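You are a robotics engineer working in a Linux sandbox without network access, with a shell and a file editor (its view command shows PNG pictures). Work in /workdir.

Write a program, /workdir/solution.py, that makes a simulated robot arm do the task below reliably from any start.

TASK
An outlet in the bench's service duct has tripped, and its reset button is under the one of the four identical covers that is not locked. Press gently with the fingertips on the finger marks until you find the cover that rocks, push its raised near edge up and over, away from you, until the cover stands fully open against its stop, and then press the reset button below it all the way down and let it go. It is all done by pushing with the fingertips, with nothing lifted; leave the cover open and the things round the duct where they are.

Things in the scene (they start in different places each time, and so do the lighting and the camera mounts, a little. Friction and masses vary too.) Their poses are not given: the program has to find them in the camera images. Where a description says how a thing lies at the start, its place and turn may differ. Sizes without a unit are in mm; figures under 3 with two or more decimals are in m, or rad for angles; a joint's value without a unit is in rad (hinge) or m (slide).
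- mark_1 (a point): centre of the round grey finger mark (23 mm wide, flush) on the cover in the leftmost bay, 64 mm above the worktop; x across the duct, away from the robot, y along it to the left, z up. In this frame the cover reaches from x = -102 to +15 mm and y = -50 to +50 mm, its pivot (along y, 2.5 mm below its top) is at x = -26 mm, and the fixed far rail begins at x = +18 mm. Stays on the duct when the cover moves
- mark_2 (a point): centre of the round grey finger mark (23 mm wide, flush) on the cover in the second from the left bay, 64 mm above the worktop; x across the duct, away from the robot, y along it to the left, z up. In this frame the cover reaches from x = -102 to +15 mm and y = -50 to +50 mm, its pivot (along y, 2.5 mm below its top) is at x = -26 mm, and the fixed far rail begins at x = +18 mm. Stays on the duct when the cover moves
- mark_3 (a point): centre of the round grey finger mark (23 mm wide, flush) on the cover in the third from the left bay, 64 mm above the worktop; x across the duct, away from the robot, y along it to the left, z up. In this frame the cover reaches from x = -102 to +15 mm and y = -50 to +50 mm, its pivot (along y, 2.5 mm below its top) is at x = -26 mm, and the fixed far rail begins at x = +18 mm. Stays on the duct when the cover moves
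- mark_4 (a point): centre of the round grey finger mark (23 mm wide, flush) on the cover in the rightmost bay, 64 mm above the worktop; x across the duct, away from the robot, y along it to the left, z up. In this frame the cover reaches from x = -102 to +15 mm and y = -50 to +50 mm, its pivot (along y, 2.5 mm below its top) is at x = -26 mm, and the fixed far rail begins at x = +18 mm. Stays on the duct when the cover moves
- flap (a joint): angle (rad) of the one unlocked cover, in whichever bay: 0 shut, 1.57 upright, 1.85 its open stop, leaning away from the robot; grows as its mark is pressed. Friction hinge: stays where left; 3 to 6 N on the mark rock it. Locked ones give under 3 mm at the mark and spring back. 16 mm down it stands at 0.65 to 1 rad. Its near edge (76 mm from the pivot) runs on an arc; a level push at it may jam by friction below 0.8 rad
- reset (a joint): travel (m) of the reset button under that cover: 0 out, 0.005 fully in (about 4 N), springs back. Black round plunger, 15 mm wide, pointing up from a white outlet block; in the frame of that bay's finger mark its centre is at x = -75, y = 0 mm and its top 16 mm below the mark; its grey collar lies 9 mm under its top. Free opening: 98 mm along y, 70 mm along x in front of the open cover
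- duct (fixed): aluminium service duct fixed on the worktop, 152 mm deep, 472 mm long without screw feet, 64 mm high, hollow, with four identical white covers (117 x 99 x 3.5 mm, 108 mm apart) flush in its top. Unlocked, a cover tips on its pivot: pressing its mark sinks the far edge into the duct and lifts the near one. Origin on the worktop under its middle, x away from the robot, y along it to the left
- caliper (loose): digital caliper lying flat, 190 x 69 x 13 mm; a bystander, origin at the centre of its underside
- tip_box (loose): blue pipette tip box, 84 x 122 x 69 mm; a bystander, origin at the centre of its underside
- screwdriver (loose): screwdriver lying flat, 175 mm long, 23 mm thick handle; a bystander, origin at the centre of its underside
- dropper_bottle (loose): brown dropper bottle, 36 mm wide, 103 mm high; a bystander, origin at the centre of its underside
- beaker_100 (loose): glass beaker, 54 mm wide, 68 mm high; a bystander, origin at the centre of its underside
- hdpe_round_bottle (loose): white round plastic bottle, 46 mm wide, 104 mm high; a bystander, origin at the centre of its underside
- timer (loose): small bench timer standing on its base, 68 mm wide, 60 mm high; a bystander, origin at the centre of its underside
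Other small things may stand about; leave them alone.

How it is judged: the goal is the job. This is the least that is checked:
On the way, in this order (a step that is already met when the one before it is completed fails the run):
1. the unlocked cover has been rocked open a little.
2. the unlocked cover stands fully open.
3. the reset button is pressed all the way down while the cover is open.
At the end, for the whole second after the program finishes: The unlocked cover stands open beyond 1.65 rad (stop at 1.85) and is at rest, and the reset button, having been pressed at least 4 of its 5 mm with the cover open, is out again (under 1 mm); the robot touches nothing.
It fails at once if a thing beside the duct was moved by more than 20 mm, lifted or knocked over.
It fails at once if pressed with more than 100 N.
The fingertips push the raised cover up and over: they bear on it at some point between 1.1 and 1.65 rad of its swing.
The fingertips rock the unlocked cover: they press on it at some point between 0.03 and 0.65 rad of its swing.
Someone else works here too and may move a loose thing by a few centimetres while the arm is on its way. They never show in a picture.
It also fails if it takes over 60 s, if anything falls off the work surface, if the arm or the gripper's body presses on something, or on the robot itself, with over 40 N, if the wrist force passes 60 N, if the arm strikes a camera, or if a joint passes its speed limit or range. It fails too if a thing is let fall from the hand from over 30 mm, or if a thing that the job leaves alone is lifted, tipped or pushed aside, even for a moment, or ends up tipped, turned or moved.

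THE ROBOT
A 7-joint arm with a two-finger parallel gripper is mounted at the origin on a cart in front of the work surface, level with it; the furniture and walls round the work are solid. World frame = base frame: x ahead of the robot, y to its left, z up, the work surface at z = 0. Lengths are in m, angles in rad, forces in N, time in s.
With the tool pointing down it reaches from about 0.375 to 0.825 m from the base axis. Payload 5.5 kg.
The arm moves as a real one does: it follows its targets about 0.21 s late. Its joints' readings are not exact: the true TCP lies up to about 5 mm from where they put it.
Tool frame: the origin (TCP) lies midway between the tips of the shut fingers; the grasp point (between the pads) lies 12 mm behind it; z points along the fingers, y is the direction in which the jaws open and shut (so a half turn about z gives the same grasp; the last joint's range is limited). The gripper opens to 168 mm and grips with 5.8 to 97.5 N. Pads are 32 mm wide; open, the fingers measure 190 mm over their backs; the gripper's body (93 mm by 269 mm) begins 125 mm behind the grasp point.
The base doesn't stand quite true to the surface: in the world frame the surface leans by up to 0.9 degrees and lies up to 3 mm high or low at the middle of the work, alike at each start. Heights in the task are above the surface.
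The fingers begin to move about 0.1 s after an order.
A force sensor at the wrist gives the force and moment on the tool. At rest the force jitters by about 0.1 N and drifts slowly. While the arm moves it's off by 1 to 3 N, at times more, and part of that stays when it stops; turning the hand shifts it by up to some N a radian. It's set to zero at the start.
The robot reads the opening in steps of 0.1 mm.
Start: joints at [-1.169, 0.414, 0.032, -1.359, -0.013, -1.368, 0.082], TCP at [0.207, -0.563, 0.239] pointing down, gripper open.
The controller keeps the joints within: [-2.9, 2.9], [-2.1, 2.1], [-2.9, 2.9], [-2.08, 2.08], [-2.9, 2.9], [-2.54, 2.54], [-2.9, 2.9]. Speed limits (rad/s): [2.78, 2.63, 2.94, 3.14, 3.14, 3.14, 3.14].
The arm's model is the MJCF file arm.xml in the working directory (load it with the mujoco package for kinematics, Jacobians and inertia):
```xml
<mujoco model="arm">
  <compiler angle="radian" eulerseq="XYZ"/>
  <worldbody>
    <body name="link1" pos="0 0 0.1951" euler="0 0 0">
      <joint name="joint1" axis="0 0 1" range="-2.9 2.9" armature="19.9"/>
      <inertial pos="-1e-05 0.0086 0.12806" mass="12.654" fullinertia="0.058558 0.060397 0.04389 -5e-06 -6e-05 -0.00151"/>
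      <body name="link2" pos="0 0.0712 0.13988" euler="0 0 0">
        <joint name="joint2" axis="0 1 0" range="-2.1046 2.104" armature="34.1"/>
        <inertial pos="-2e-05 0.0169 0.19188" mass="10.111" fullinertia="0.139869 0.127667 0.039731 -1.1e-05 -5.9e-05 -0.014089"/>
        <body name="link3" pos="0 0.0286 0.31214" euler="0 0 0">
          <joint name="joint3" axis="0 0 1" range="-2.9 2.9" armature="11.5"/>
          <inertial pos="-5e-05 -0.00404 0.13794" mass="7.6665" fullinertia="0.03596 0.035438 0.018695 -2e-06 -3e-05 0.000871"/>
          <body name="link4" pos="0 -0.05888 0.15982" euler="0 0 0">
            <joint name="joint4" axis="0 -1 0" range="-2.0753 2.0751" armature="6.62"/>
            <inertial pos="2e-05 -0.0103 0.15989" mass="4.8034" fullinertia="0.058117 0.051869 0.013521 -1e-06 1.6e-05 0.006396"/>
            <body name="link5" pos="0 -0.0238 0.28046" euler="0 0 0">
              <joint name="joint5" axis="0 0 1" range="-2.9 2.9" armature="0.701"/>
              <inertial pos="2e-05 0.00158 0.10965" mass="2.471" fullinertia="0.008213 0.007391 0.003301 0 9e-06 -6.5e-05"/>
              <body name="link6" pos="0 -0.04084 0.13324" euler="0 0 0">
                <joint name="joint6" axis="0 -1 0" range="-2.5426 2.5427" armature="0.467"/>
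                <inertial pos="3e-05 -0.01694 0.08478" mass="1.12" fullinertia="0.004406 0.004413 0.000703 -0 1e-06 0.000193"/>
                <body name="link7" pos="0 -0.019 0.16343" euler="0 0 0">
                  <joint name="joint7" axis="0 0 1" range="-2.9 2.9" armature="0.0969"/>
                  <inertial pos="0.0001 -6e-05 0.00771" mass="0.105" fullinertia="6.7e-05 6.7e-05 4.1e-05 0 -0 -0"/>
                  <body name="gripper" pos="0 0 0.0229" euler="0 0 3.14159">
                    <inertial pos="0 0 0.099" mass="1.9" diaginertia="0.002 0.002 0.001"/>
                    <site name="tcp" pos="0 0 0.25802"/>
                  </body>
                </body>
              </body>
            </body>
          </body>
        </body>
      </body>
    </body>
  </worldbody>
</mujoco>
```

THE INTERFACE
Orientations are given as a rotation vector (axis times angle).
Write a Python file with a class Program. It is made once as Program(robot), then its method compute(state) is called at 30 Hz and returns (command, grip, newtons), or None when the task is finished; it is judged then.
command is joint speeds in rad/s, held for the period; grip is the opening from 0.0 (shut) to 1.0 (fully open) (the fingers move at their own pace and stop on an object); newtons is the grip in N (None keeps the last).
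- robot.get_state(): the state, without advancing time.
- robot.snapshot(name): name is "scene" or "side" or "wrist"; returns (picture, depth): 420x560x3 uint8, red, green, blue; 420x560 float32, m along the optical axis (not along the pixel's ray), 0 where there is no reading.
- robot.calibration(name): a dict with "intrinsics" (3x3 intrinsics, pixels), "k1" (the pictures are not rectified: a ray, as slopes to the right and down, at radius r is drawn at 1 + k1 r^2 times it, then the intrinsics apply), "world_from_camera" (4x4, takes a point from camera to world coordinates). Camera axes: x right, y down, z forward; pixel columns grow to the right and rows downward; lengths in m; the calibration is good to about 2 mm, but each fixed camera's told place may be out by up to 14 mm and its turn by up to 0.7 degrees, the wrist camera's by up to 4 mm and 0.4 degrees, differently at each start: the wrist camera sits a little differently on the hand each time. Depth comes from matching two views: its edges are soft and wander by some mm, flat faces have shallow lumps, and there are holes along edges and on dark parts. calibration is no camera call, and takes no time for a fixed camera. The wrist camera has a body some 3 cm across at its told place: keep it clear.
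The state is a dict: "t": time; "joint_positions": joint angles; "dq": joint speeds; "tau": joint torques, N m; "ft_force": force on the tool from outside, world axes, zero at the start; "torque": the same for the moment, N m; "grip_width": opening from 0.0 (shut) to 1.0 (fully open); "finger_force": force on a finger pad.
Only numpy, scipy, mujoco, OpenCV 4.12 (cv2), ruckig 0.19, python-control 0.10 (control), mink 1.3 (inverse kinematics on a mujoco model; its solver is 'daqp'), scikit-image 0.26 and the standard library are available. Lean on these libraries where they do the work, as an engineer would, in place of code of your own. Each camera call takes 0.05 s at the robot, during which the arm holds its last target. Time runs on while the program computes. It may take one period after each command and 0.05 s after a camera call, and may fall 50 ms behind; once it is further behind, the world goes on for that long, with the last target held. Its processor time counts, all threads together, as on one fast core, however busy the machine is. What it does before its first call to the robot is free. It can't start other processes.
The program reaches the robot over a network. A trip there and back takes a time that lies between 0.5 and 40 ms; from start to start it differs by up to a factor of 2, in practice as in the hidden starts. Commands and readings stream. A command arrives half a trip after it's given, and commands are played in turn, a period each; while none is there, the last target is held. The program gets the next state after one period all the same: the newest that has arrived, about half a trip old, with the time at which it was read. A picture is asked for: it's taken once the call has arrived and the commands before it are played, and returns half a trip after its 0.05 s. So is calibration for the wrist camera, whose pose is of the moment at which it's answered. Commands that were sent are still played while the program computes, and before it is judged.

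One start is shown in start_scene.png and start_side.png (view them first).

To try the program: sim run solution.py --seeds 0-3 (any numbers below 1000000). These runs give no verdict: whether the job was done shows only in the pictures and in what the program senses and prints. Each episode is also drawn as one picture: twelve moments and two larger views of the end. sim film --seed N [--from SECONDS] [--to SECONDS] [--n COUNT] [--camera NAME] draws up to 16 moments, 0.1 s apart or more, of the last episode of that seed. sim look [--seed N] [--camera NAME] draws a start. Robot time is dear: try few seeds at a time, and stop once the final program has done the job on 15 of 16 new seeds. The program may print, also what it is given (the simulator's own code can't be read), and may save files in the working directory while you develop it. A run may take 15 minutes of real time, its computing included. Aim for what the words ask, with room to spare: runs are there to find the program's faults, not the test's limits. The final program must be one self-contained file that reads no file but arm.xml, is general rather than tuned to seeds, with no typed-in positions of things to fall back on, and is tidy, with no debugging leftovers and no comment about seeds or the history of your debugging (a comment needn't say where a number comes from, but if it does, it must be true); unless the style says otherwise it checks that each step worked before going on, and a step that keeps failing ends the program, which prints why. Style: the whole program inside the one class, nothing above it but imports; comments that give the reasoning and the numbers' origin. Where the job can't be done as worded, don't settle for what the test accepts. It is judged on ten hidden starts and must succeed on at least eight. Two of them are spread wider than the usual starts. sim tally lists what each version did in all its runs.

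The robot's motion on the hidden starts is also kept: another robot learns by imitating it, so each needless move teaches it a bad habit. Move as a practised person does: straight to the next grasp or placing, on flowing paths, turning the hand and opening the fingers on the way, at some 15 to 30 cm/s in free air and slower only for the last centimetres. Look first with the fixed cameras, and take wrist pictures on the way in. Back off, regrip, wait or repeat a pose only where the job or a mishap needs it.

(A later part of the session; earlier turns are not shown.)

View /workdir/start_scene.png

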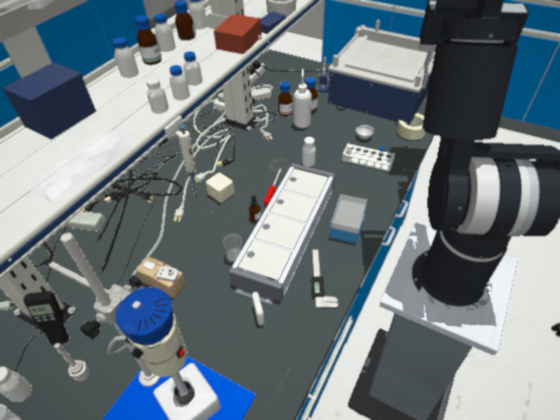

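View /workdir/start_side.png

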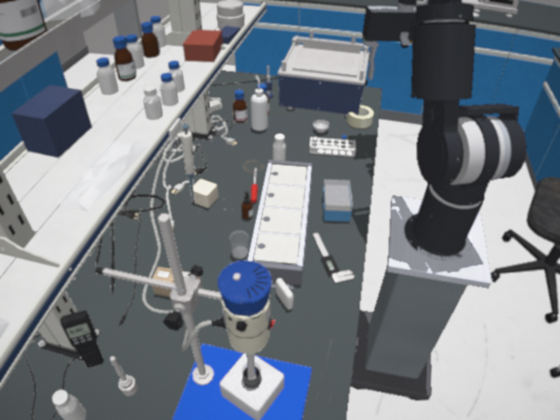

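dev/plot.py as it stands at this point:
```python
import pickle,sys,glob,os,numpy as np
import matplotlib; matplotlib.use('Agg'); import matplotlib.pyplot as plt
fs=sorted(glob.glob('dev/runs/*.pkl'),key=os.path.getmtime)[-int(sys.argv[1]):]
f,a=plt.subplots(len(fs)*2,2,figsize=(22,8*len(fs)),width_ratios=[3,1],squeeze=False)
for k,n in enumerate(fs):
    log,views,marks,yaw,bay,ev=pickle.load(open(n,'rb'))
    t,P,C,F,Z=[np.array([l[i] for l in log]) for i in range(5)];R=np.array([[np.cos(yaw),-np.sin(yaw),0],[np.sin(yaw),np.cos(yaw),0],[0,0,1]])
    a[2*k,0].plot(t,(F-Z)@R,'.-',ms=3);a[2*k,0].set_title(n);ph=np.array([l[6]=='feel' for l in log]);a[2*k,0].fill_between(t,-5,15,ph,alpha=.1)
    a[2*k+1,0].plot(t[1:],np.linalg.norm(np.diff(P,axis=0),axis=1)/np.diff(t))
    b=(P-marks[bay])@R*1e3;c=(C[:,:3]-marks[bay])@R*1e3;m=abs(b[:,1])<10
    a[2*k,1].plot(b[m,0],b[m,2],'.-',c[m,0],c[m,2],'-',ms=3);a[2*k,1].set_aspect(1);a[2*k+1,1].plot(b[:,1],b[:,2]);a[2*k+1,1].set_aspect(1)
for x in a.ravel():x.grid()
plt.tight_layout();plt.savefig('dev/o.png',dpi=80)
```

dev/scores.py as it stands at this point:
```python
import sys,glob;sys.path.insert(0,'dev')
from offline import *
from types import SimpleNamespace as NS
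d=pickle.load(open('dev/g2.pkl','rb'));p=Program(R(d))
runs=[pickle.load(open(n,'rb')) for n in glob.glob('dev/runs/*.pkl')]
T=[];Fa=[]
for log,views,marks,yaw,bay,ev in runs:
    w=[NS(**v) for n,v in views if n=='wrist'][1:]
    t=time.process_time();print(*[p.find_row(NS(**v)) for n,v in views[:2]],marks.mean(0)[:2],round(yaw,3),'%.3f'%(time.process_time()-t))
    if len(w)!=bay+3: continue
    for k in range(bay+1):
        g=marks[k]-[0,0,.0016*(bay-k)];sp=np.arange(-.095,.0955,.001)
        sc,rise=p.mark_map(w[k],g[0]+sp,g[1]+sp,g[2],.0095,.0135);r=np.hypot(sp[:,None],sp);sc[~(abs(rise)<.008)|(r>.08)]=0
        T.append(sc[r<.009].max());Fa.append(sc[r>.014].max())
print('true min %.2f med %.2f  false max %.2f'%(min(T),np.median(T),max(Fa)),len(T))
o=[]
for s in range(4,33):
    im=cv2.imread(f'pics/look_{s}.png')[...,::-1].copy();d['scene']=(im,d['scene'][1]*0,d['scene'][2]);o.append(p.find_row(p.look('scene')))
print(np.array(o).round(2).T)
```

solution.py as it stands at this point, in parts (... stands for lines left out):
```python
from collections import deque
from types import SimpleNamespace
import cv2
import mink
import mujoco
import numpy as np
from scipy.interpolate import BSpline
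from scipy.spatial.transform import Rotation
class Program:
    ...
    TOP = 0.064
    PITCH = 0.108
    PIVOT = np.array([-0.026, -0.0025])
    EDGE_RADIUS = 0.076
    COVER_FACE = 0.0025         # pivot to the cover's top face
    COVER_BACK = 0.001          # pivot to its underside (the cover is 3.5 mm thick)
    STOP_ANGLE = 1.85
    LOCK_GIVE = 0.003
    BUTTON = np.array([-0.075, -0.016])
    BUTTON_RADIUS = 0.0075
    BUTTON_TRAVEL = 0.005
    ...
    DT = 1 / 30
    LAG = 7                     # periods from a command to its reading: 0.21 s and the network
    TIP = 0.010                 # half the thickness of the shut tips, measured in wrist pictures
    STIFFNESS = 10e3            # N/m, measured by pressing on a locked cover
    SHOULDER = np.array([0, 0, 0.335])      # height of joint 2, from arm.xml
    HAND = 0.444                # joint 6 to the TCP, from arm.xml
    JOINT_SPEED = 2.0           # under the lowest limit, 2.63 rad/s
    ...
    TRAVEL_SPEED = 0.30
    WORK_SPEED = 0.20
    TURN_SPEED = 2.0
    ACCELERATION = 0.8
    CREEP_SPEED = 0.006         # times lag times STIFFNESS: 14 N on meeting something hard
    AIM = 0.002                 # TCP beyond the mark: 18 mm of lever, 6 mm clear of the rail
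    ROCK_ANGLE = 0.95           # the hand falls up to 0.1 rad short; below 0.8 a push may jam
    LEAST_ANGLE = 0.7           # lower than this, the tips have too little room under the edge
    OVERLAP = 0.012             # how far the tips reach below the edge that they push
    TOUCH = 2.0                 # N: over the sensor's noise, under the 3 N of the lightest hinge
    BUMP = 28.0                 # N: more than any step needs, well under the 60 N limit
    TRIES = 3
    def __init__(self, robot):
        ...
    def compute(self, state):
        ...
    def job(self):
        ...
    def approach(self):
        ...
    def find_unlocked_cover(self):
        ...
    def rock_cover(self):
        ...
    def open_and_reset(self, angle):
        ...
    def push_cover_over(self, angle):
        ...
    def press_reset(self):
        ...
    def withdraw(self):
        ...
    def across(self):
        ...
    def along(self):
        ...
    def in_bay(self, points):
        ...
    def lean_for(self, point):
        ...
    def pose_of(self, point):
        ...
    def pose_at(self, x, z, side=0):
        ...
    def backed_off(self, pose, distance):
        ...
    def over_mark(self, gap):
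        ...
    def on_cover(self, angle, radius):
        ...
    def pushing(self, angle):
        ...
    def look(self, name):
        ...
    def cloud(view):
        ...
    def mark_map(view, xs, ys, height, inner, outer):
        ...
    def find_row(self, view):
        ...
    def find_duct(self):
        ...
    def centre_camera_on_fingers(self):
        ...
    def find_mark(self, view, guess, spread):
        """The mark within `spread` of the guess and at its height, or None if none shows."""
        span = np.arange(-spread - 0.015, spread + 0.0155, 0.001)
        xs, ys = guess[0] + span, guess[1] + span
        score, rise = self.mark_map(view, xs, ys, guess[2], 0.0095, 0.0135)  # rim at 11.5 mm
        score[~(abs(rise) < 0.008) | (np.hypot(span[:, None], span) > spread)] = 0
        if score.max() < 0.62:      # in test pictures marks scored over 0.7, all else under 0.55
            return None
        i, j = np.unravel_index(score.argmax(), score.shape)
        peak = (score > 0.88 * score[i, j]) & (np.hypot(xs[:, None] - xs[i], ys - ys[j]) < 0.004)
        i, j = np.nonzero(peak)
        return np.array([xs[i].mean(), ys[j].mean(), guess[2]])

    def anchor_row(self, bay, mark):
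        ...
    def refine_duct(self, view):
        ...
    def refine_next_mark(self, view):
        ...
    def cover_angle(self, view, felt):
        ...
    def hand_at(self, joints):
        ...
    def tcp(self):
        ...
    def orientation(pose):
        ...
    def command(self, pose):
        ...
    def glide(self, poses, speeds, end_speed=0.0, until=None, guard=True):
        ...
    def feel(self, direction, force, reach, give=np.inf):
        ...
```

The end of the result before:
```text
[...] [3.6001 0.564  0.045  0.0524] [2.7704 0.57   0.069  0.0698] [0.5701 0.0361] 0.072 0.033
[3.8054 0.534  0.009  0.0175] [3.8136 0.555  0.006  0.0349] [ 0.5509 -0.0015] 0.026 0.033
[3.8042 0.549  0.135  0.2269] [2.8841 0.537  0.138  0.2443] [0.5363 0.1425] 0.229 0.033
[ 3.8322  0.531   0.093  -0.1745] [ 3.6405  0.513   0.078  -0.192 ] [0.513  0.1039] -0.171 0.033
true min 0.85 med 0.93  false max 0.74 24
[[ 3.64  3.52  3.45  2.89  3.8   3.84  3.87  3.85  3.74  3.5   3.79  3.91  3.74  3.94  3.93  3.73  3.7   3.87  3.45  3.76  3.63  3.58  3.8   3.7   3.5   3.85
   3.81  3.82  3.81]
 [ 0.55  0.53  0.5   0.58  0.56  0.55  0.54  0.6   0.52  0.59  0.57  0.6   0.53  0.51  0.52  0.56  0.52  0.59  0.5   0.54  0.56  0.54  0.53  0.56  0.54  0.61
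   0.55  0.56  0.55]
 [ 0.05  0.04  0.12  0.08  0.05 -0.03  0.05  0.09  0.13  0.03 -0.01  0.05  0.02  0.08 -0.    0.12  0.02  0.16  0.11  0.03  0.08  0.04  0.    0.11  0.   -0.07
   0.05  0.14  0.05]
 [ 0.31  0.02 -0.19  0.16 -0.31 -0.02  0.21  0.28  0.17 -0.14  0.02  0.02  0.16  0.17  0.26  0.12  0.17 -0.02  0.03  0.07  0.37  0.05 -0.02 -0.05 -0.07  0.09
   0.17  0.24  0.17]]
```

```bash
cd /workdir; python - <<'E'
s=open('dev/scores.py').read()
s=s.replace("Fa.append(sc[r>.014].max())","Fa.append(sc[r>.014].max());i,j=np.unravel_index((sc*(r>.014)).argmax(),sc.shape);print('   ',k,round(float(T[-1]),2),round(float(Fa[-1]),2),(np.array([[np.cos(yaw),np.sin(yaw)],[-np.sin(yaw),np.cos(yaw)]])@[sp[i],sp[j]]*1e3).round())")
exec(s[:s.index('o=[]')])
E
```

```text
[3.9113 0.519  0.024  0.1571] [3.8805 0.525  0.033  0.1745] [0.5168 0.0328] 0.158 0.034
    0 0.95 0.5 [-41. -45.]
    1 0.94 0.47 [12. 59.]
    2 0.97 0.43 [11. 67.]
    3 0.96 0.45 [ 8. 49.]
[3.7854 0.582  0.033  0.2793] [3.8238 0.567  0.036  0.2793] [0.5657 0.0335] 0.281 0.032
    0 0.92 0.45 [  9. -45.]
    1 0.92 0.48 [54. 36.]
[ 3.8576  0.54   -0.024  -0.0175] [ 3.7317  0.567  -0.024   0.    ] [ 0.546  -0.0232] -0.006 0.033
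    0 0.96 0.42 [ 9. 11.]
    1 0.94 0.51 [56. 15.]
    2 0.96 0.37 [ 9. 66.]
[ 3.8886  0.561   0.057  -0.2618] [ 3.7527  0.561   0.075  -0.2443] [0.5579 0.0496] -0.256 0.032
    0 0.92 0.34 [-52.  59.]
    1 0.95 0.74 [63. 26.]
    2 0.9 0.36 [-15.  -4.]
[3.6001 0.564  0.045  0.0524] [2.7704 0.57   0.069  0.0698] [0.5701 0.0361] 0.072 0.032
    0 0.9 0.45 [ 10. -45.]
    1 0.91 0.5 [51. 25.]
    2 0.91 0.36 [ 9. 67.]
    3 0.91 0.48 [ 9. 50.]
[3.8054 0.534  0.009  0.0175] [3.8136 0.555  0.006  0.0349] [ 0.5509 -0.0015] 0.026 0.035
    0 0.95 0.44 [  8. -48.]
[3.8042 0.549  0.135  0.2269] [2.8841 0.537  0.138  0.2443] [0.5363 0.1425] 0.229 0.032
    0 0.91 0.44 [  8. -43.]
    1 0.93 0.53 [60. 28.]
    2 0.93 0.39 [11. 50.]
    3 0.93 0.41 [-18.  58.]
[ 3.8322  0.531   0.093  -0.1745] [ 3.6405  0.513   0.078  -0.192 ] [0.513  0.1039] -0.171 0.032
    0 0.87 0.43 [-13. -63.]
    1 0.85 0.42 [48. 26.]
    2 0.89 0.43 [-22. -15.]
true min 0.85 med 0.93  false max 0.74 24
```

```bash
cd /workdir; python - <<'E'
exec(open('dev/ed.py').read())
rep("""score.max() < 0.62:      # in test pictures marks scored over 0.7, all else under 0.55""","""score.max() < 0.7:       # in pictures of the duct, marks score 0.85 up, the rest 0.5""")
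save()
E
cat > dev/mishap.py <<'E'

Logged=Program
class Program(Logged):
    """forces: whole first pass 'locked', first rock too low, first push stopped short"""
    ROCK_ANGLE=0.6
    n=0;pushes=0
    def feel(s,d,force,reach,give=np.inf):
        if give<1:
            s.n+=1
            if s.n<=4: force=3.0
        elif abs(d[2])<.1:
            s.pushes+=1
            if s.pushes==1:
                r=yield from super().feel(d,force,reach=-1);return r
        return (yield from (super().feel(d,force,reach,give=give) if give<1 else super().feel(d,force,reach)))
E
cat solution.py dev/tail.py dev/mishap.py > dev/m.py; sim run dev/m.py --seeds 11; python dev/plot.py 1; cat solution.py; awk 'length>100' solution.py
```

View /workdir/dev/o.png

```text
seed 11: ran (24.0 s)
  peaks (forces smoothed over 0.04 s; joint_speed as a share of its limit): {'wrist_N': 22.06, 'joint_speed': 0.43}
  printed:
    Done: the cover at mark_2 is open and its outlet is reset.
    dev/runs/5452_-1854.pkl
    0.01 row [ 3.8576  0.54   -0.024  -0.0175]
    0.01 row [ 3.7317  0.567  -0.024   0.    ]
    0.01 cam -1.3
    1.84 mark [-6.5  4.7  0. ] [ 0.5518 -0.186   0.0569] score 0.96 dt 0.067
    3.67 feel True touch [ 2.1 -0.2  4.5] end [ 2.1 -0.2  4.5] lean 0.23 zero [0.2 0.4 0.1] exp z 2.2
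    3.67 mark [ 0.9 -3.3  0. ] [ 0.5457 -0.0733  0.0591] score 0.95 dt 0.067
    5.47 feel True touch [ 2.5 -0.4  3.1] end [ 2.5 -0.4  3.1] lean 0.17 zero [-0.3  0.1 -0.2] exp z 1.7
    5.47 mark [-1.1 -0.3  0. ] [0.5478 0.0313 0.0606] score 0.95 dt 0.058
    7.27 feel True touch [ 2.2 -0.3  3.4] end [ 2.3 -0.4  3.1] lean 0.16 zero [ 0.1  0.4 -0.4] exp z 1.6
    7.27 mark [-1.  -0.5  0. ] [0.5473 0.139  0.0624] score 0.94 dt 0.058
    9.09 feel True touch [ 2.6 -0.2  3.5] end [ 2.6 -0.2  3.5] lean 0.21 zero [-0.1  0.4 -0.2] exp z 2.0
    10.89 feel True touch [2.4 0.3 2.1] end [2.5 0.3 1.1] lean 0.21 zero [ 0.1  0.5 -0. ] exp z 2.0
    13.79 feel False touch [ 3.   0.1 -1.1] end [ 3.4  0.2 -4.1] lean 0.16 zero [ 0.1  0.3 -0.2] exp z 1.6
    14.36 angle 0.426 n 373 [0.46 0.5 ]
    15.52 angle 0.777 n 345 [0.81 0.86]
    17.78 feel False touch None end [-35.7  -0.8  60.3] lean 0.16 zero [ 0.1  0.3 -0.2] exp [-19.1   0.   57.4]
    18.42 angle 1.783 n 89 [1.74 1.78]
    20.01 feel True touch [-19.6   0.2  59.4] end [-19.5   0.2  59.3] lean 0.17 zero [-0.5  0.5  0.3] exp [-19.1   0.   57.4]
    21.81 feel True touch [-74.3   0.1 -18.2] end [-74.3   0.1 -20. ] lean -0.02 zero [-0.7  0.2  1.1] 
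    22.64 angle 1.862 n 113 [1.82 1.86]
seed 11 drawn, picture: /workdir/pics/film_15_11.png
1 run
from collections import deque
from types import SimpleNamespace

import cv2
import mink
import mujoco
import numpy as np
from scipy.interpolate import BSpline
from scipy.spatial.transform import Rotation


class Program:
    """Finds the unlocked duct cover by touch, swings it open and presses the reset button.

    The shut fingers are the only tool. They are held with their thin side across the duct, as
    only 44 mm lie between a cover's pivot and the far rail. The wrist camera is then on their
    left, so working from right to left it always sees the next mark.

    A pose is (x, y, z, yaw, lean) of the TCP: yaw is the heading of the duct's x axis, and lean
    tips the top of the hand towards the robot. Bay coordinates (x, z) are those of the task: from
    the mark, across the duct and up. Each step is a generator of commands; one that keeps
    failing raises RuntimeError with the reason.
    """

    # The duct, from the task's description.
    TOP = 0.064
    PITCH = 0.108
    PIVOT = np.array([-0.026, -0.0025])
    EDGE_RADIUS = 0.076
    COVER_FACE = 0.0025         # pivot to the cover's top face
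    COVER_BACK = 0.001          # pivot to its underside (the cover is 3.5 mm thick)
    STOP_ANGLE = 1.85
    LOCK_GIVE = 0.003
    BUTTON = np.array([-0.075, -0.016])
    BUTTON_RADIUS = 0.0075
    BUTTON_TRAVEL = 0.005

    # The robot.
    DT = 1 / 30
    LAG = 7                     # periods from a command to its reading: 0.21 s and the network
    TIP = 0.010                 # half the thickness of the shut tips, measured in wrist pictures
    STIFFNESS = 10e3            # N/m, measured by pressing on a locked cover
    SHOULDER = np.array([0, 0, 0.335])      # height of joint 2, from arm.xml
    HAND = 0.444                # joint 6 to the TCP, from arm.xml
    JOINT_SPEED = 2.0           # under the lowest limit, 2.63 rad/s

    # Choices.
    TRAVEL_SPEED = 0.30
    WORK_SPEED = 0.20
    TURN_SPEED = 2.0
    ACCELERATION = 0.8
    CREEP_SPEED = 0.006         # times lag times STIFFNESS: 14 N on meeting something hard
    AIM = 0.002                 # TCP beyond the mark: 18 mm of lever, 6 mm clear of the rail
    ROCK_ANGLE = 0.95           # the hand falls up to 0.1 rad short; below 0.8 a push may jam
    LEAST_ANGLE = 0.7           # lower than this, the tips have too little room under the edge
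    OVERLAP = 0.012             # how far the tips reach below the edge that they push
    TOUCH = 2.0                 # N: over the sensor's noise, under the 3 N of the lightest hinge
    BUMP = 28.0                 # N: more than any step needs, well under the 60 N limit
    TRIES = 3

    def __init__(self, robot):
        self.robot = robot
        self.model = mujoco.MjModel.from_xml_path("arm.xml")
        self.data = mujoco.MjData(self.model)
        self.state = robot.get_state()
        self.targets = mink.Configuration(self.model, self.state["joint_positions"])
        # Joint 3 is the spare one and stays put. At a joint's limit it helps out, and after it
        # the hand's turn gives way; the fingertips keep to their path.
        self.tip_task = mink.FrameTask("tcp", "site", position_cost=10.0, orientation_cost=0.3)
        self.elbow_task = mink.PostureTask(self.model, cost=[0, 0, 0.05, 0, 0, 0, 0])
        self.elbow_task.set_target_from_configuration(self.targets)
        self.limits = [mink.ConfigurationLimit(self.model, min_distance_from_limits=0.04)]
        hand = self.hand_at(self.targets.q)
        self.pose = np.r_[hand[:3, 3], np.arctan2(hand[1, 1], hand[0, 1]), 0.0]
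        self.velocity = np.zeros(5)
        self.force_zero = np.zeros(3)
        self.forces = deque(maxlen=12)      # the latest readings
        self.wrist = robot.calibration("wrist")
        self.mount = np.linalg.inv(hand) @ self.wrist["world_from_camera"]
        self.marks = None       # world positions, rightmost first
        self.yaw = 0.0
        self.bay = 0            # index of the mark being worked on
        self.commands = self.job()

    def compute(self, state):
        self.state = state
        self.forces.append(state["ft_force"])
        return next(self.commands, None)

    # ---------------------------------------------------------------- the job

    def job(self):
        try:
            self.find_duct()
            self.centre_camera_on_fingers()
            yield from self.approach()
            yield from self.find_unlocked_cover()
            angle = yield from self.rock_cover()
            yield from self.open_and_reset(angle)
            print(f"Done: the cover at mark_{4 - self.bay} is open and its outlet is reset.")
        except RuntimeError as reason:
            print("Giving up:", reason)
            if self.pose[2] < self.TOP + 0.1:
                yield from self.glide([self.backed_off(self.pose, 0.08)], 0.1, guard=False)

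    def approach(self):
        """Fly towards the rightmost mark, and fix the duct with the wrist camera on the way."""
        # The way in stays about 110 mm over the duct: 70 mm over the tallest things beside it.
        above = self.pose_at(0, 0.11)
        back = (self.pose - above)[:2] / np.linalg.norm((self.pose - above)[:2])
        entry = self.pose_of(above[:3] + np.r_[0.13 * back, 0])
        entry[4] = min(entry[4], above[4])
        # 8 cm short of the mark the camera has it in full view, and the path can still bend.
        for legs, distance in (([entry], 0.08), ([], 0.05), ([], 0.03)):
            yield from self.glide(
                legs + [above, self.over_mark(0.04)], self.TRAVEL_SPEED,
                until=lambda: np.linalg.norm((self.pose - above)[:2]) < distance)
            if self.refine_duct(self.look("wrist")):
                self.force_zero = np.median(self.forces, axis=0)    # turning the hand shifts it
                return
        raise RuntimeError("the wrist camera does not see the marks where the fixed ones did")

    def find_unlocked_cover(self):
        """Press mark after mark; ends with the fingertips 3 mm down in the cover that gives."""
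        # The stiffest hinge (6 N at the mark's 26 mm) takes 9 N at the tips' 18 mm of lever.
        # Should all four seem locked, go back along the row a little more firmly.
        presses = [(bay, 12.0) for bay in (0, 1, 2, 3)] + [(bay, 18.0) for bay in (3, 2, 1, 0)]
        for count, (self.bay, force) in enumerate(presses):
            if count == 0:
                # Only the camera (good to 4 mm) has told the height so far.
                path = [self.over_mark(0.08), self.over_mark(0.035), self.over_mark(0.006)]
            else:
                # The last touch tells it but for the bench's lean: 0.9 degrees, 1.7 mm a bay.
                # Rise before moving on, so that the tips do not drag over the cover.
                path = [self.backed_off(self.pose, rise) for rise in (0.014, 0.026)]
                path += [self.over_mark(gap) for gap in (0.026, 0.014, 0.0035)]
            yield from self.glide(path, self.WORK_SPEED, end_speed=self.CREEP_SPEED)
            down = self.orientation(self.pose)[:, 2]
            felt = yield from self.feel(down, force, reach=0.020, give=self.LOCK_GIVE)
            if felt.touch is None:
                raise RuntimeError(f"felt no cover at mark_{4 - self.bay}")
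            # The camera looks along the fingers, so its error in range lies that way too.
            self.marks += down * (felt.touch[2] - self.over_mark(0)[2]) / down[2]
            if not felt.blocked:
                return
            if count < 3:
                self.refine_next_mark(self.look("wrist"))
        raise RuntimeError("none of the four covers rocks")

    def rock_cover(self):
        """Press on until the near edge stands high, rise off the cover and return its angle."""
        # No further than 1.02 rad: there the cover meets the fingers' backs at their full lean.
        for goal in np.linspace(self.ROCK_ANGLE, 1.02, self.TRIES):
            # The tips' near corner bears on the tipping face. Drawing it 4 mm nearer as it
            # sinks follows the cover and leaves more room to the far rail.
            x = self.AIM - self.TIP - 0.004
            lever = x - self.PIVOT[0]
            z = self.PIVOT[1] + (self.COVER_FACE - lever * np.sin(goal)) / np.cos(goal)
            yield from self.glide([self.pose_at(x, z, side=-1)], 0.04)
            # Rise straight up, away from the face; the lagging hand is just off it for the picture.
            yield from self.glide([self.pose_of(self.pose[:3] + [0, 0, 0.035])], self.WORK_SPEED,
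                                  end_speed=0.15)
            angle = self.cover_angle(self.look("wrist"), felt=goal - 0.05)
            if angle > self.LEAST_ANGLE:
                return angle
        raise RuntimeError(f"the cover rocks no further than {angle:.2f} rad")

    def open_and_reset(self, angle):
        """Push the cover to its stop, press the button, and look that the cover is still open."""
        for _ in range(self.TRIES):
            at_stop = yield from self.push_cover_over(angle)
            if at_stop:
                yield from self.press_reset()
            yield from self.withdraw()
            angle = self.cover_angle(self.look("wrist"), felt=self.STOP_ANGLE if at_stop else 1.6)
            if at_stop and angle > self.STOP_ANGLE - 0.15:
                return
            if angle < self.LEAST_ANGLE:
                break
        raise RuntimeError(f"the cover does not stay at its stop (it stands at {angle:.2f} rad)")

    def push_cover_over(self, angle):
        """Loop over the raised edge, then carry it along its arc; True if the stop was felt.

        Rising with the edge keeps it from sliding on the fingers, so friction cannot jam it.
        """
        x, z = self.on_cover(angle, self.EDGE_RADIUS)
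        first, last = min(angle, 1.6) - 0.10, self.STOP_ANGLE - 0.055
        front_x, _, front_z = self.in_bay(self.pushing(first)[:3])
        path = [self.pose_at(front_x - 0.014, front_z + 0.012),
                self.pose_at(front_x - 0.010, front_z - 0.002)]
        speeds = [self.WORK_SPEED, 0.1]
        hand_x, _, hand_z = self.in_bay(self.pose[:3])
        if hand_x > x - 0.02:
            # The spline cuts these corners, and passes the edge by about 15 mm.
            path = [self.backed_off(self.pose, z + 0.018 - hand_z),
                    self.pose_at(x + 0.005, z + 0.024), self.pose_at(x - 0.028, z + 0.018)] + path
            speeds = [self.WORK_SPEED] * 3 + speeds
        for swing in np.linspace(first, last, 10):
            path.append(self.pushing(swing))
            speeds.append(0.05 if swing < angle + 0.1 else 0.09)    # meet the edge softly
        yield from self.glide(path, speeds, end_speed=self.CREEP_SPEED)
        # The hinge alone takes under 2.5 N this far out.
        felt = yield from self.feel(self.across(), force=4.5, reach=0.015)
        # A block well short of the stop's known place is a jam, not the stop.
        short = (self.pushing(self.STOP_ANGLE)[:3] - self.tcp()) @ self.across()
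        return felt.blocked and short < 0.006

    def press_reset(self):
        """Draw back from the open cover, sink into the bay and press the button home."""
        x, z = self.BUTTON
        # A leaning tip meets the plunger's rim before its middle.
        z += self.BUTTON_RADIUS * abs(np.tan(self.pose_at(x, z)[4]))
        path = [self.pose_at(x, self.in_bay(self.pose[:3])[2]), self.pose_at(x, 0.015)]
        for _ in range(self.TRIES):
            yield from self.glide(path + [self.pose_at(x, z)], self.WORK_SPEED,
                                  end_speed=self.CREEP_SPEED)
            # 8 N is twice what the spring takes: only the end of the travel pushes back so hard.
            felt = yield from self.feel(np.array([0, 0, -1.0]), force=8.0, reach=0.012)
            # The collar is 4 mm below the pressed button, so 3 mm tell the two apart.
            depth = z - self.in_bay(self.tcp())[2]
            if felt.blocked and abs(depth - self.BUTTON_TRAVEL) < 0.003:
                return
            path = [self.pose_at(x, z + 0.025)]
        raise RuntimeError(f"the button did not bottom out at 5 mm (went {depth * 1e3:.1f} mm)")

    def withdraw(self):
        """Let go and rise clear in front of the cover."""
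        x = self.BUTTON[0]
        yield from self.glide([self.pose_at(x, 0.06), self.pose_at(x, 0.095)], self.WORK_SPEED)

    # ---------------------------------------------------------------- geometry of a bay

    def across(self):
        return np.array([np.cos(self.yaw), np.sin(self.yaw), 0.0])

    def along(self):
        return np.array([-np.sin(self.yaw), np.cos(self.yaw), 0.0])

    def in_bay(self, points):
        """World points in the frame of the present mark."""
        return (points - self.marks[self.bay]) @ np.c_[self.across(), self.along(), [0, 0, 1]]

    def lean_for(self, point):
        """Lean the hand as far towards the robot as the elbow allows.

        Held across the duct, the gripper's body reaches 135 mm past the fingers, towards the
        shelf and what hangs from it. Leaning draws it back where the duct is far, and leaning the
< truncated lines 276-311 >
...dge, -self.OVERLAP)
        return self.pose_at(*self.on_cover(angle, self.EDGE_RADIUS - self.OVERLAP), side=1)

    # ---------------------------------------------------------------- seeing

    def look(self, name):
        """A picture with its camera's model and pose."""
        before = self.robot.get_state()
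        picture, depth = self.robot.snapshot(name)
        after = self.robot.get_state()
        if name == "wrist":
            # The arm may be moving. Marks seen in flight and at rest agree best if the picture
            # is taken to be 58 ms older than the state that follows it.
            share = 0.058 / (after["t"] - before["t"])
            joints = (1 - share) * after["joint_positions"] + share * before["joint_positions"]
            camera, pose = self.wrist, self.hand_at(joints) @ self.mount
        else:
            camera = self.robot.calibration(name)
            pose = camera["world_from_camera"]
        # In log brightness a mark has the same contrast in light and in shadow.
        grey = np.log(cv2.cvtColor(picture, cv2.COLOR_RGB2GRAY).astype(np.float32) + 5)
        return SimpleNamespace(grey=grey, depth=depth, pose=pose, k1=camera["k1"],
                               focal=np.diag(camera["intrinsics"])[:2],
                               centre=camera["intrinsics"][:2, 2])

    @staticmethod
    def cloud(view):
        """World points of every second row and column of the depth picture."""
        rows, columns = 2 * np.array(np.nonzero(view.depth[::2, ::2]))
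        drawn = (np.array([columns, rows]) - view.centre[:, None]) / view.focal[:, None]
        rays = drawn
        for _ in range(3):
            rays = drawn / (1 + view.k1 * (rays[0]**2 + rays[1]**2))
        points = np.vstack([rays, np.ones(len(rows))]) * view.depth[rows, columns]
        return (view.pose[:3, :3] @ points + view.pose[:3, 3:]).T

    @staticmethod
    def mark_map(view, xs, ys, height, inner, outer):
        """How much each cell of a level grid looks like a mark (1 at best), and the height
        above the grid of what the depth picture shows there (nan for no reading).

        The score is the step in brightness from an inner to an outer circle, clipped in each
        direction so that the edge of a shadow or of a rail cannot outweigh a whole rim.
        """
        grid = np.stack(np.broadcast_arrays(xs[:, None], ys, height), axis=-1)
        local = (grid - view.pose[:3, 3]) @ view.pose[:3, :3]
        rays = local[..., :2] / local[..., 2:]
        pixels = rays * (1 + view.k1 * (rays**2).sum(-1, keepdims=True)) * view.focal + view.centre
        pixels = pixels.astype(np.float32)
        grey = cv2.remap(view.grey, pixels, None, cv2.INTER_LINEAR, borderMode=cv2.BORDER_REPLICATE)
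        depth = cv2.remap(view.depth, pixels, None, cv2.INTER_NEAREST)
        rise = np.where(depth > 0, (view.pose[2, 3] - height) * (1 - depth / local[..., 2]), np.nan)
        score = np.zeros_like(grey)
        for turn in np.arange(24) * np.pi / 12:
            ray = np.array([np.cos(turn), np.sin(turn)]) / (xs[1] - xs[0])
            light, dark = (np.roll(grey, np.rint(radius * ray).astype(int), (0, 1))
                           for radius in (outer, inner))
            score += np.clip((light - dark) / 0.2, -1, 1) / 24     # a mark is some 30 % darker
        return cv2.GaussianBlur(score, (0, 0), 1), rise

    def find_row(self, view):
        """The best row of four marks within the arm's reach: (score, middle x, middle y, yaw)."""
        cell = 0.003
        xs, ys = np.arange(0.3, 0.85, cell), np.arange(-0.6, 0.6, cell)
        score, rise = self.mark_map(view, xs, ys, self.TOP, 0.004, 0.016)
        # A mark may be hidden by something higher, but cannot be where the bare bench shows.
        score[rise > 0.025] = 0
        score[rise < -0.035] = -1
        # One cell of slack for the camera's error of scale. A dark line scores nearly as well
        # as a mark, so whatever scores a quarter of the spacing further on counts against it.
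        spot, line = cv2.dilate(score, np.ones((3, 3))), np.maximum(score, 0)
        best = (-np.inf, 0, 0, 0)
        for yaw in np.radians(np.arange(-40, 40.1, 1.0)):
            step = np.array([-np.sin(yaw), np.cos(yaw)]) * self.PITCH / cell
            bay = (spot + score) / 2 - np.roll(line, np.rint(step / 4).astype(int), (0, 1))
            total = sum(np.roll(bay, np.rint(k * step).astype(int), (0, 1))
                        for k in (-1.5, -0.5, 0.5, 1.5))
            i, j = np.unravel_index(total.argmax(), total.shape)
            best = max(best, (total[i, j], xs[i], ys[j], yaw))
        return np.array(best)

    def find_duct(self):
        """Place the marks from the fixed cameras, to some 2 cm."""
        for _ in range(self.TRIES):
            rows = np.array([self.find_row(self.look(name)) for name in ("scene", "side")])
            best = rows[rows[:, 0].argmax()]
            if best[0] > 2.0:       # more than two marks' worth
                agree = np.linalg.norm(rows[:, 1:3] - best[1:3], axis=1) < self.PITCH / 2
                agree &= (abs(rows[:, 3] - best[3]) < 0.1) & (rows[:, 0] > 1.0)
                x, y, self.yaw = np.average(rows[agree, 1:], axis=0, weights=rows[agree, 0])
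                self.anchor_row(1.5, np.array([x, y, self.TOP]))
                return
        raise RuntimeError("the fixed cameras show no row of four finger marks")

    def centre_camera_on_fingers(self):
        """Take out the wrist camera's error along the jaws, the direction with least room.

        At the start it sees the faces of both open pads, which truly lie 84 mm to either side.
        """
        view = self.look("wrist")
        view.pose = self.mount
        x, y, z = self.cloud(view).T
        pads = [y[(abs(x) < 0.01) & (abs(y - side) < 0.01) & (abs(z + 0.022) < 0.014)]
                for side in (-0.084, 0.084)]
        if min(map(len, pads)) >= 10:
            self.mount[1, 3] -= (np.median(pads[0]) + np.median(pads[1])) / 2

    def find_mark(self, view, guess, spread):
        """The mark within `spread` of the guess and at its height, or None if none shows."""
        span = np.arange(-spread - 0.015, spread + 0.0155, 0.001)
        xs, ys = guess[0] + span, guess[1] + span
        score, rise = self.mark_map(view, xs, ys, guess[2], 0.0095, 0.0135)  # rim at 11.5 mm
        score[~(abs(rise) < 0.008) | (np.hypot(span[:, None], span) > spread)] = 0
        if score.max() < 0.7:       # in pictures of the duct, marks score 0.85 up, the rest 0.5
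            return None
        i, j = np.unravel_index(score.argmax(), score.shape)
        peak = (score > 0.88 * score[i, j]) & (np.hypot(xs[:, None] - xs[i], ys - ys[j]) < 0.004)
        i, j = np.nonzero(peak)
        return np.array([xs[i].mean(), ys[j].mean(), guess[2]])

    def anchor_row(self, bay, mark):
        self.marks = mark + np.outer(np.arange(4) - bay, self.PITCH * self.along())

    def refine_duct(self, view):
        """Shift the row onto the first mark that a wrist picture shows; False if it shows none."""
        x, y, z = self.in_bay(self.cloud(view)).T
        for bay in (0, 1):
            cover = z[(abs(x + 0.045) < 0.03) & (abs(y - bay * self.PITCH) < 0.04) & (abs(z) < 0.02)]
            if len(cover) > 50:
                # The fixed cameras are out by less than half the marks' spacing.
                mark = self.find_mark(view, self.marks[bay] + [0, 0, np.median(cover)], 0.05)
                if mark is not None:
                    self.anchor_row(bay, mark)
                    return True
        return False

    def refine_next_mark(self, view):
        """Seen from one bay away, a mark is free of most of the joints' error.

        If it does not show, the row as placed so far is still good to 3 mm.
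        """
        mark = self.find_mark(view, self.marks[self.bay + 1], 0.008)
        if mark is not None:
            dx, dy, _ = mark - self.marks[self.bay]
            self.yaw = (self.yaw + np.arctan2(-dx, dy)) / 2
            self.anchor_row(self.bay + 1, mark)

    def cover_angle(self, view, felt):
        """The cover's angle, from the depth of a strip of it between the fingers and the camera.

        Seen edge-on it gives no depth; then the angle at which the fingers left it stands in.
        """
        x, y, z = self.in_bay(self.cloud(view)).T
        x, z = x - self.PIVOT[0], z - self.PIVOT[1]
        radius, angles = np.hypot(x, z), np.arctan2(z, -x)
        # Within these angles neither the outlet nor the far rail is taken for the cover.
        strip = (abs(y - 0.034) < 0.01) & (abs(radius - 0.05) < 0.02) & (abs(angles - 1.05) < 1.1)
        if strip.sum() < 15:
            return felt
        angle = np.median(angles[strip])
        # Neither face runs through the pivot, so allow for the one that is turned to the camera.
        eye = self.in_bay(view.pose[:3, 3])[::2] - self.PIVOT
        face = self.COVER_FACE if angle < np.arctan2(eye[1], -eye[0]) else -self.COVER_BACK
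        return angle - face / np.median(radius[strip])

    # ---------------------------------------------------------------- moving

    def hand_at(self, joints):
        self.data.qpos[:] = joints
        mujoco.mj_kinematics(self.model, self.data)
        hand = np.eye(4)
        hand[:3, :3], hand[:3, 3] = self.data.site_xmat[0].reshape(3, 3), self.data.site_xpos[0]
        return hand

    def tcp(self):
        return self.hand_at(self.state["joint_positions"])[:3, 3]

    @staticmethod
    def orientation(pose):
        """Tool axes: x (the camera's side) to the left, y across the duct, z down."""
        turn = Rotation.from_euler("ZY", [pose[3], -pose[4]]).as_matrix()
        return turn @ np.array([[0, 1, 0], [1, 0, 0], [0, 0, -1.0]])

    def command(self, pose):
        """The command that takes the joint targets to this pose in one period."""
        self.tip_task.set_target(mink.SE3.from_rotation_and_translation(
            mink.SO3.from_matrix(self.orientation(pose)), pose[:3]))
        before = self.targets.q
        for _ in range(2):
            step = mink.solve_ik(self.targets, [self.tip_task, self.elbow_task], self.DT, "daqp",
                                 damping=1e-6, limits=self.limits)
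            self.targets.integrate_inplace(step, self.DT)
        speeds = (self.targets.q - before) / self.DT
        speeds /= max(1.0, abs(speeds).max() / self.JOINT_SPEED)
        self.targets.update(before + speeds * self.DT)
        self.velocity, self.pose = (pose - self.pose) / self.DT, pose
        return speeds, 0.0, 40.0    # a firm grip makes the two fingers one stiff tool

    def glide(self, poses, speeds, end_speed=0.0, until=None, guard=True):
        """Flow to the last pose on a B-spline that the others shape, within their speed limits."""
        limits = list(np.broadcast_to(speeds, len(poses)))
        start_speed = np.linalg.norm(self.velocity[:3])
        # Set off in the present direction, over the distance in which the hand could stop.
        lead = [self.pose]
        if start_speed > 0.03:
            lead.append(self.pose + self.velocity * start_speed / (2 * self.ACCELERATION))
        control = np.c_[np.array(lead + list(poses)),
                        [max(limits[0], start_speed)] * len(lead) + limits]
        degree = min(3, len(control) - 1)
        knots = np.r_[[0] * degree, np.linspace(0, 1, len(control) - degree + 1), [1] * degree]
        curve = BSpline(knots, control, degree)(np.linspace(0, 1, 300))
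        path, speed = curve[:, :5], curve[:, 5].copy()

        # Slow down for bends and for turning the hand, then bound the acceleration both ways.
        steps = np.diff(path, axis=0)
        lengths = np.linalg.norm(steps[:, :3], axis=1) + 1e-9
        headings = steps[:, :3] / lengths[:, None]
        bend = np.linalg.norm(np.diff(headings, axis=0), axis=1) / lengths[1:]
        speed[1:-1] = np.minimum(speed[1:-1], np.sqrt(self.ACCELERATION / (bend + 1e-9)))
        speed[1:] = np.minimum(speed[1:], self.TURN_SPEED * lengths / (abs(steps[:, 3]) + 1e-9))
        speed[0], speed[-1] = start_speed, end_speed
        gain = 2 * self.ACCELERATION * np.r_[0, np.cumsum(lengths)]
        squared = np.minimum.accumulate(speed**2 - gain) + gain
        squared = np.minimum.accumulate((squared + gain)[::-1])[::-1] - gain
        speed = np.sqrt(np.maximum(squared, 1e-8))
        times = np.r_[0, np.cumsum(2 * lengths / (speed[:-1] + speed[1:]))]

        for time in np.linspace(0, times[-1], int(np.ceil(times[-1] / self.DT)) + 1)[1:]:
            if until is not None and until():
                return
            if guard and np.linalg.norm(self.state["ft_force"] - self.force_zero) > self.BUMP:
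                raise RuntimeError("the hand met something unexpected")
            yield self.command(np.array([np.interp(time, times, column) for column in path.T]))
        self.velocity *= end_speed / max(np.linalg.norm(self.velocity[:3]), end_speed, 1e-9)

    def feel(self, direction, force, reach, give=np.inf):
        """Creep on until pushed back with `force` (blocked), `give` past the touch, or `reach`.

        What was commanded in the last 0.23 s is still to come, whatever is felt now. So no more
        is kept under way than would raise the force to about 16 N if the way were blocked.
        """
        peak, full_step = max(16.0, force + 4.0), self.CREEP_SPEED * self.DT
        under_way = deque([full_step] * (self.LAG - 1), maxlen=self.LAG - 1)
        touch, gone, settled = None, 0.0, self.LAG + 3
        for count in range(round(5 / self.DT)):
            if count == settled:
                # The lagging hand has finished braking: zero the sensor, unless it is in touch.
                calm = np.mean(list(self.forces)[-4:], axis=0)
                if abs((calm - self.force_zero) @ direction) < 3.5:
                    self.force_zero = calm
            push, here = (self.force_zero - self.forces[-1]) @ direction, self.tcp()
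            # While the hand brakes the sensor is off by some N, so only a hard push counts.
            blocked = push > (force if count >= settled else max(force, 12.0))
            if push < self.TOUCH:
                touch = None
            elif touch is None and (count >= self.LAG or blocked):
                touch = here
            if blocked or (touch is not None and (here - touch) @ direction > give):
                return SimpleNamespace(touch=touch, blocked=blocked)
            if gone > reach:
                break
            under_way.append(np.clip((peak - push) / self.STIFFNESS - sum(under_way), 0, full_step))
            gone += under_way[-1]
            # Leaning on as in the glide before keeps the joints from reversing, when they stick.
            yield self.command(self.pose_of(self.pose[:3] + under_way[-1] * direction))
        return SimpleNamespace(touch=touch, blocked=False)
            cover = z[(abs(x + 0.045) < 0.03) & (abs(y - bay * self.PITCH) < 0.04) & (abs(z) < 0.02)]
```

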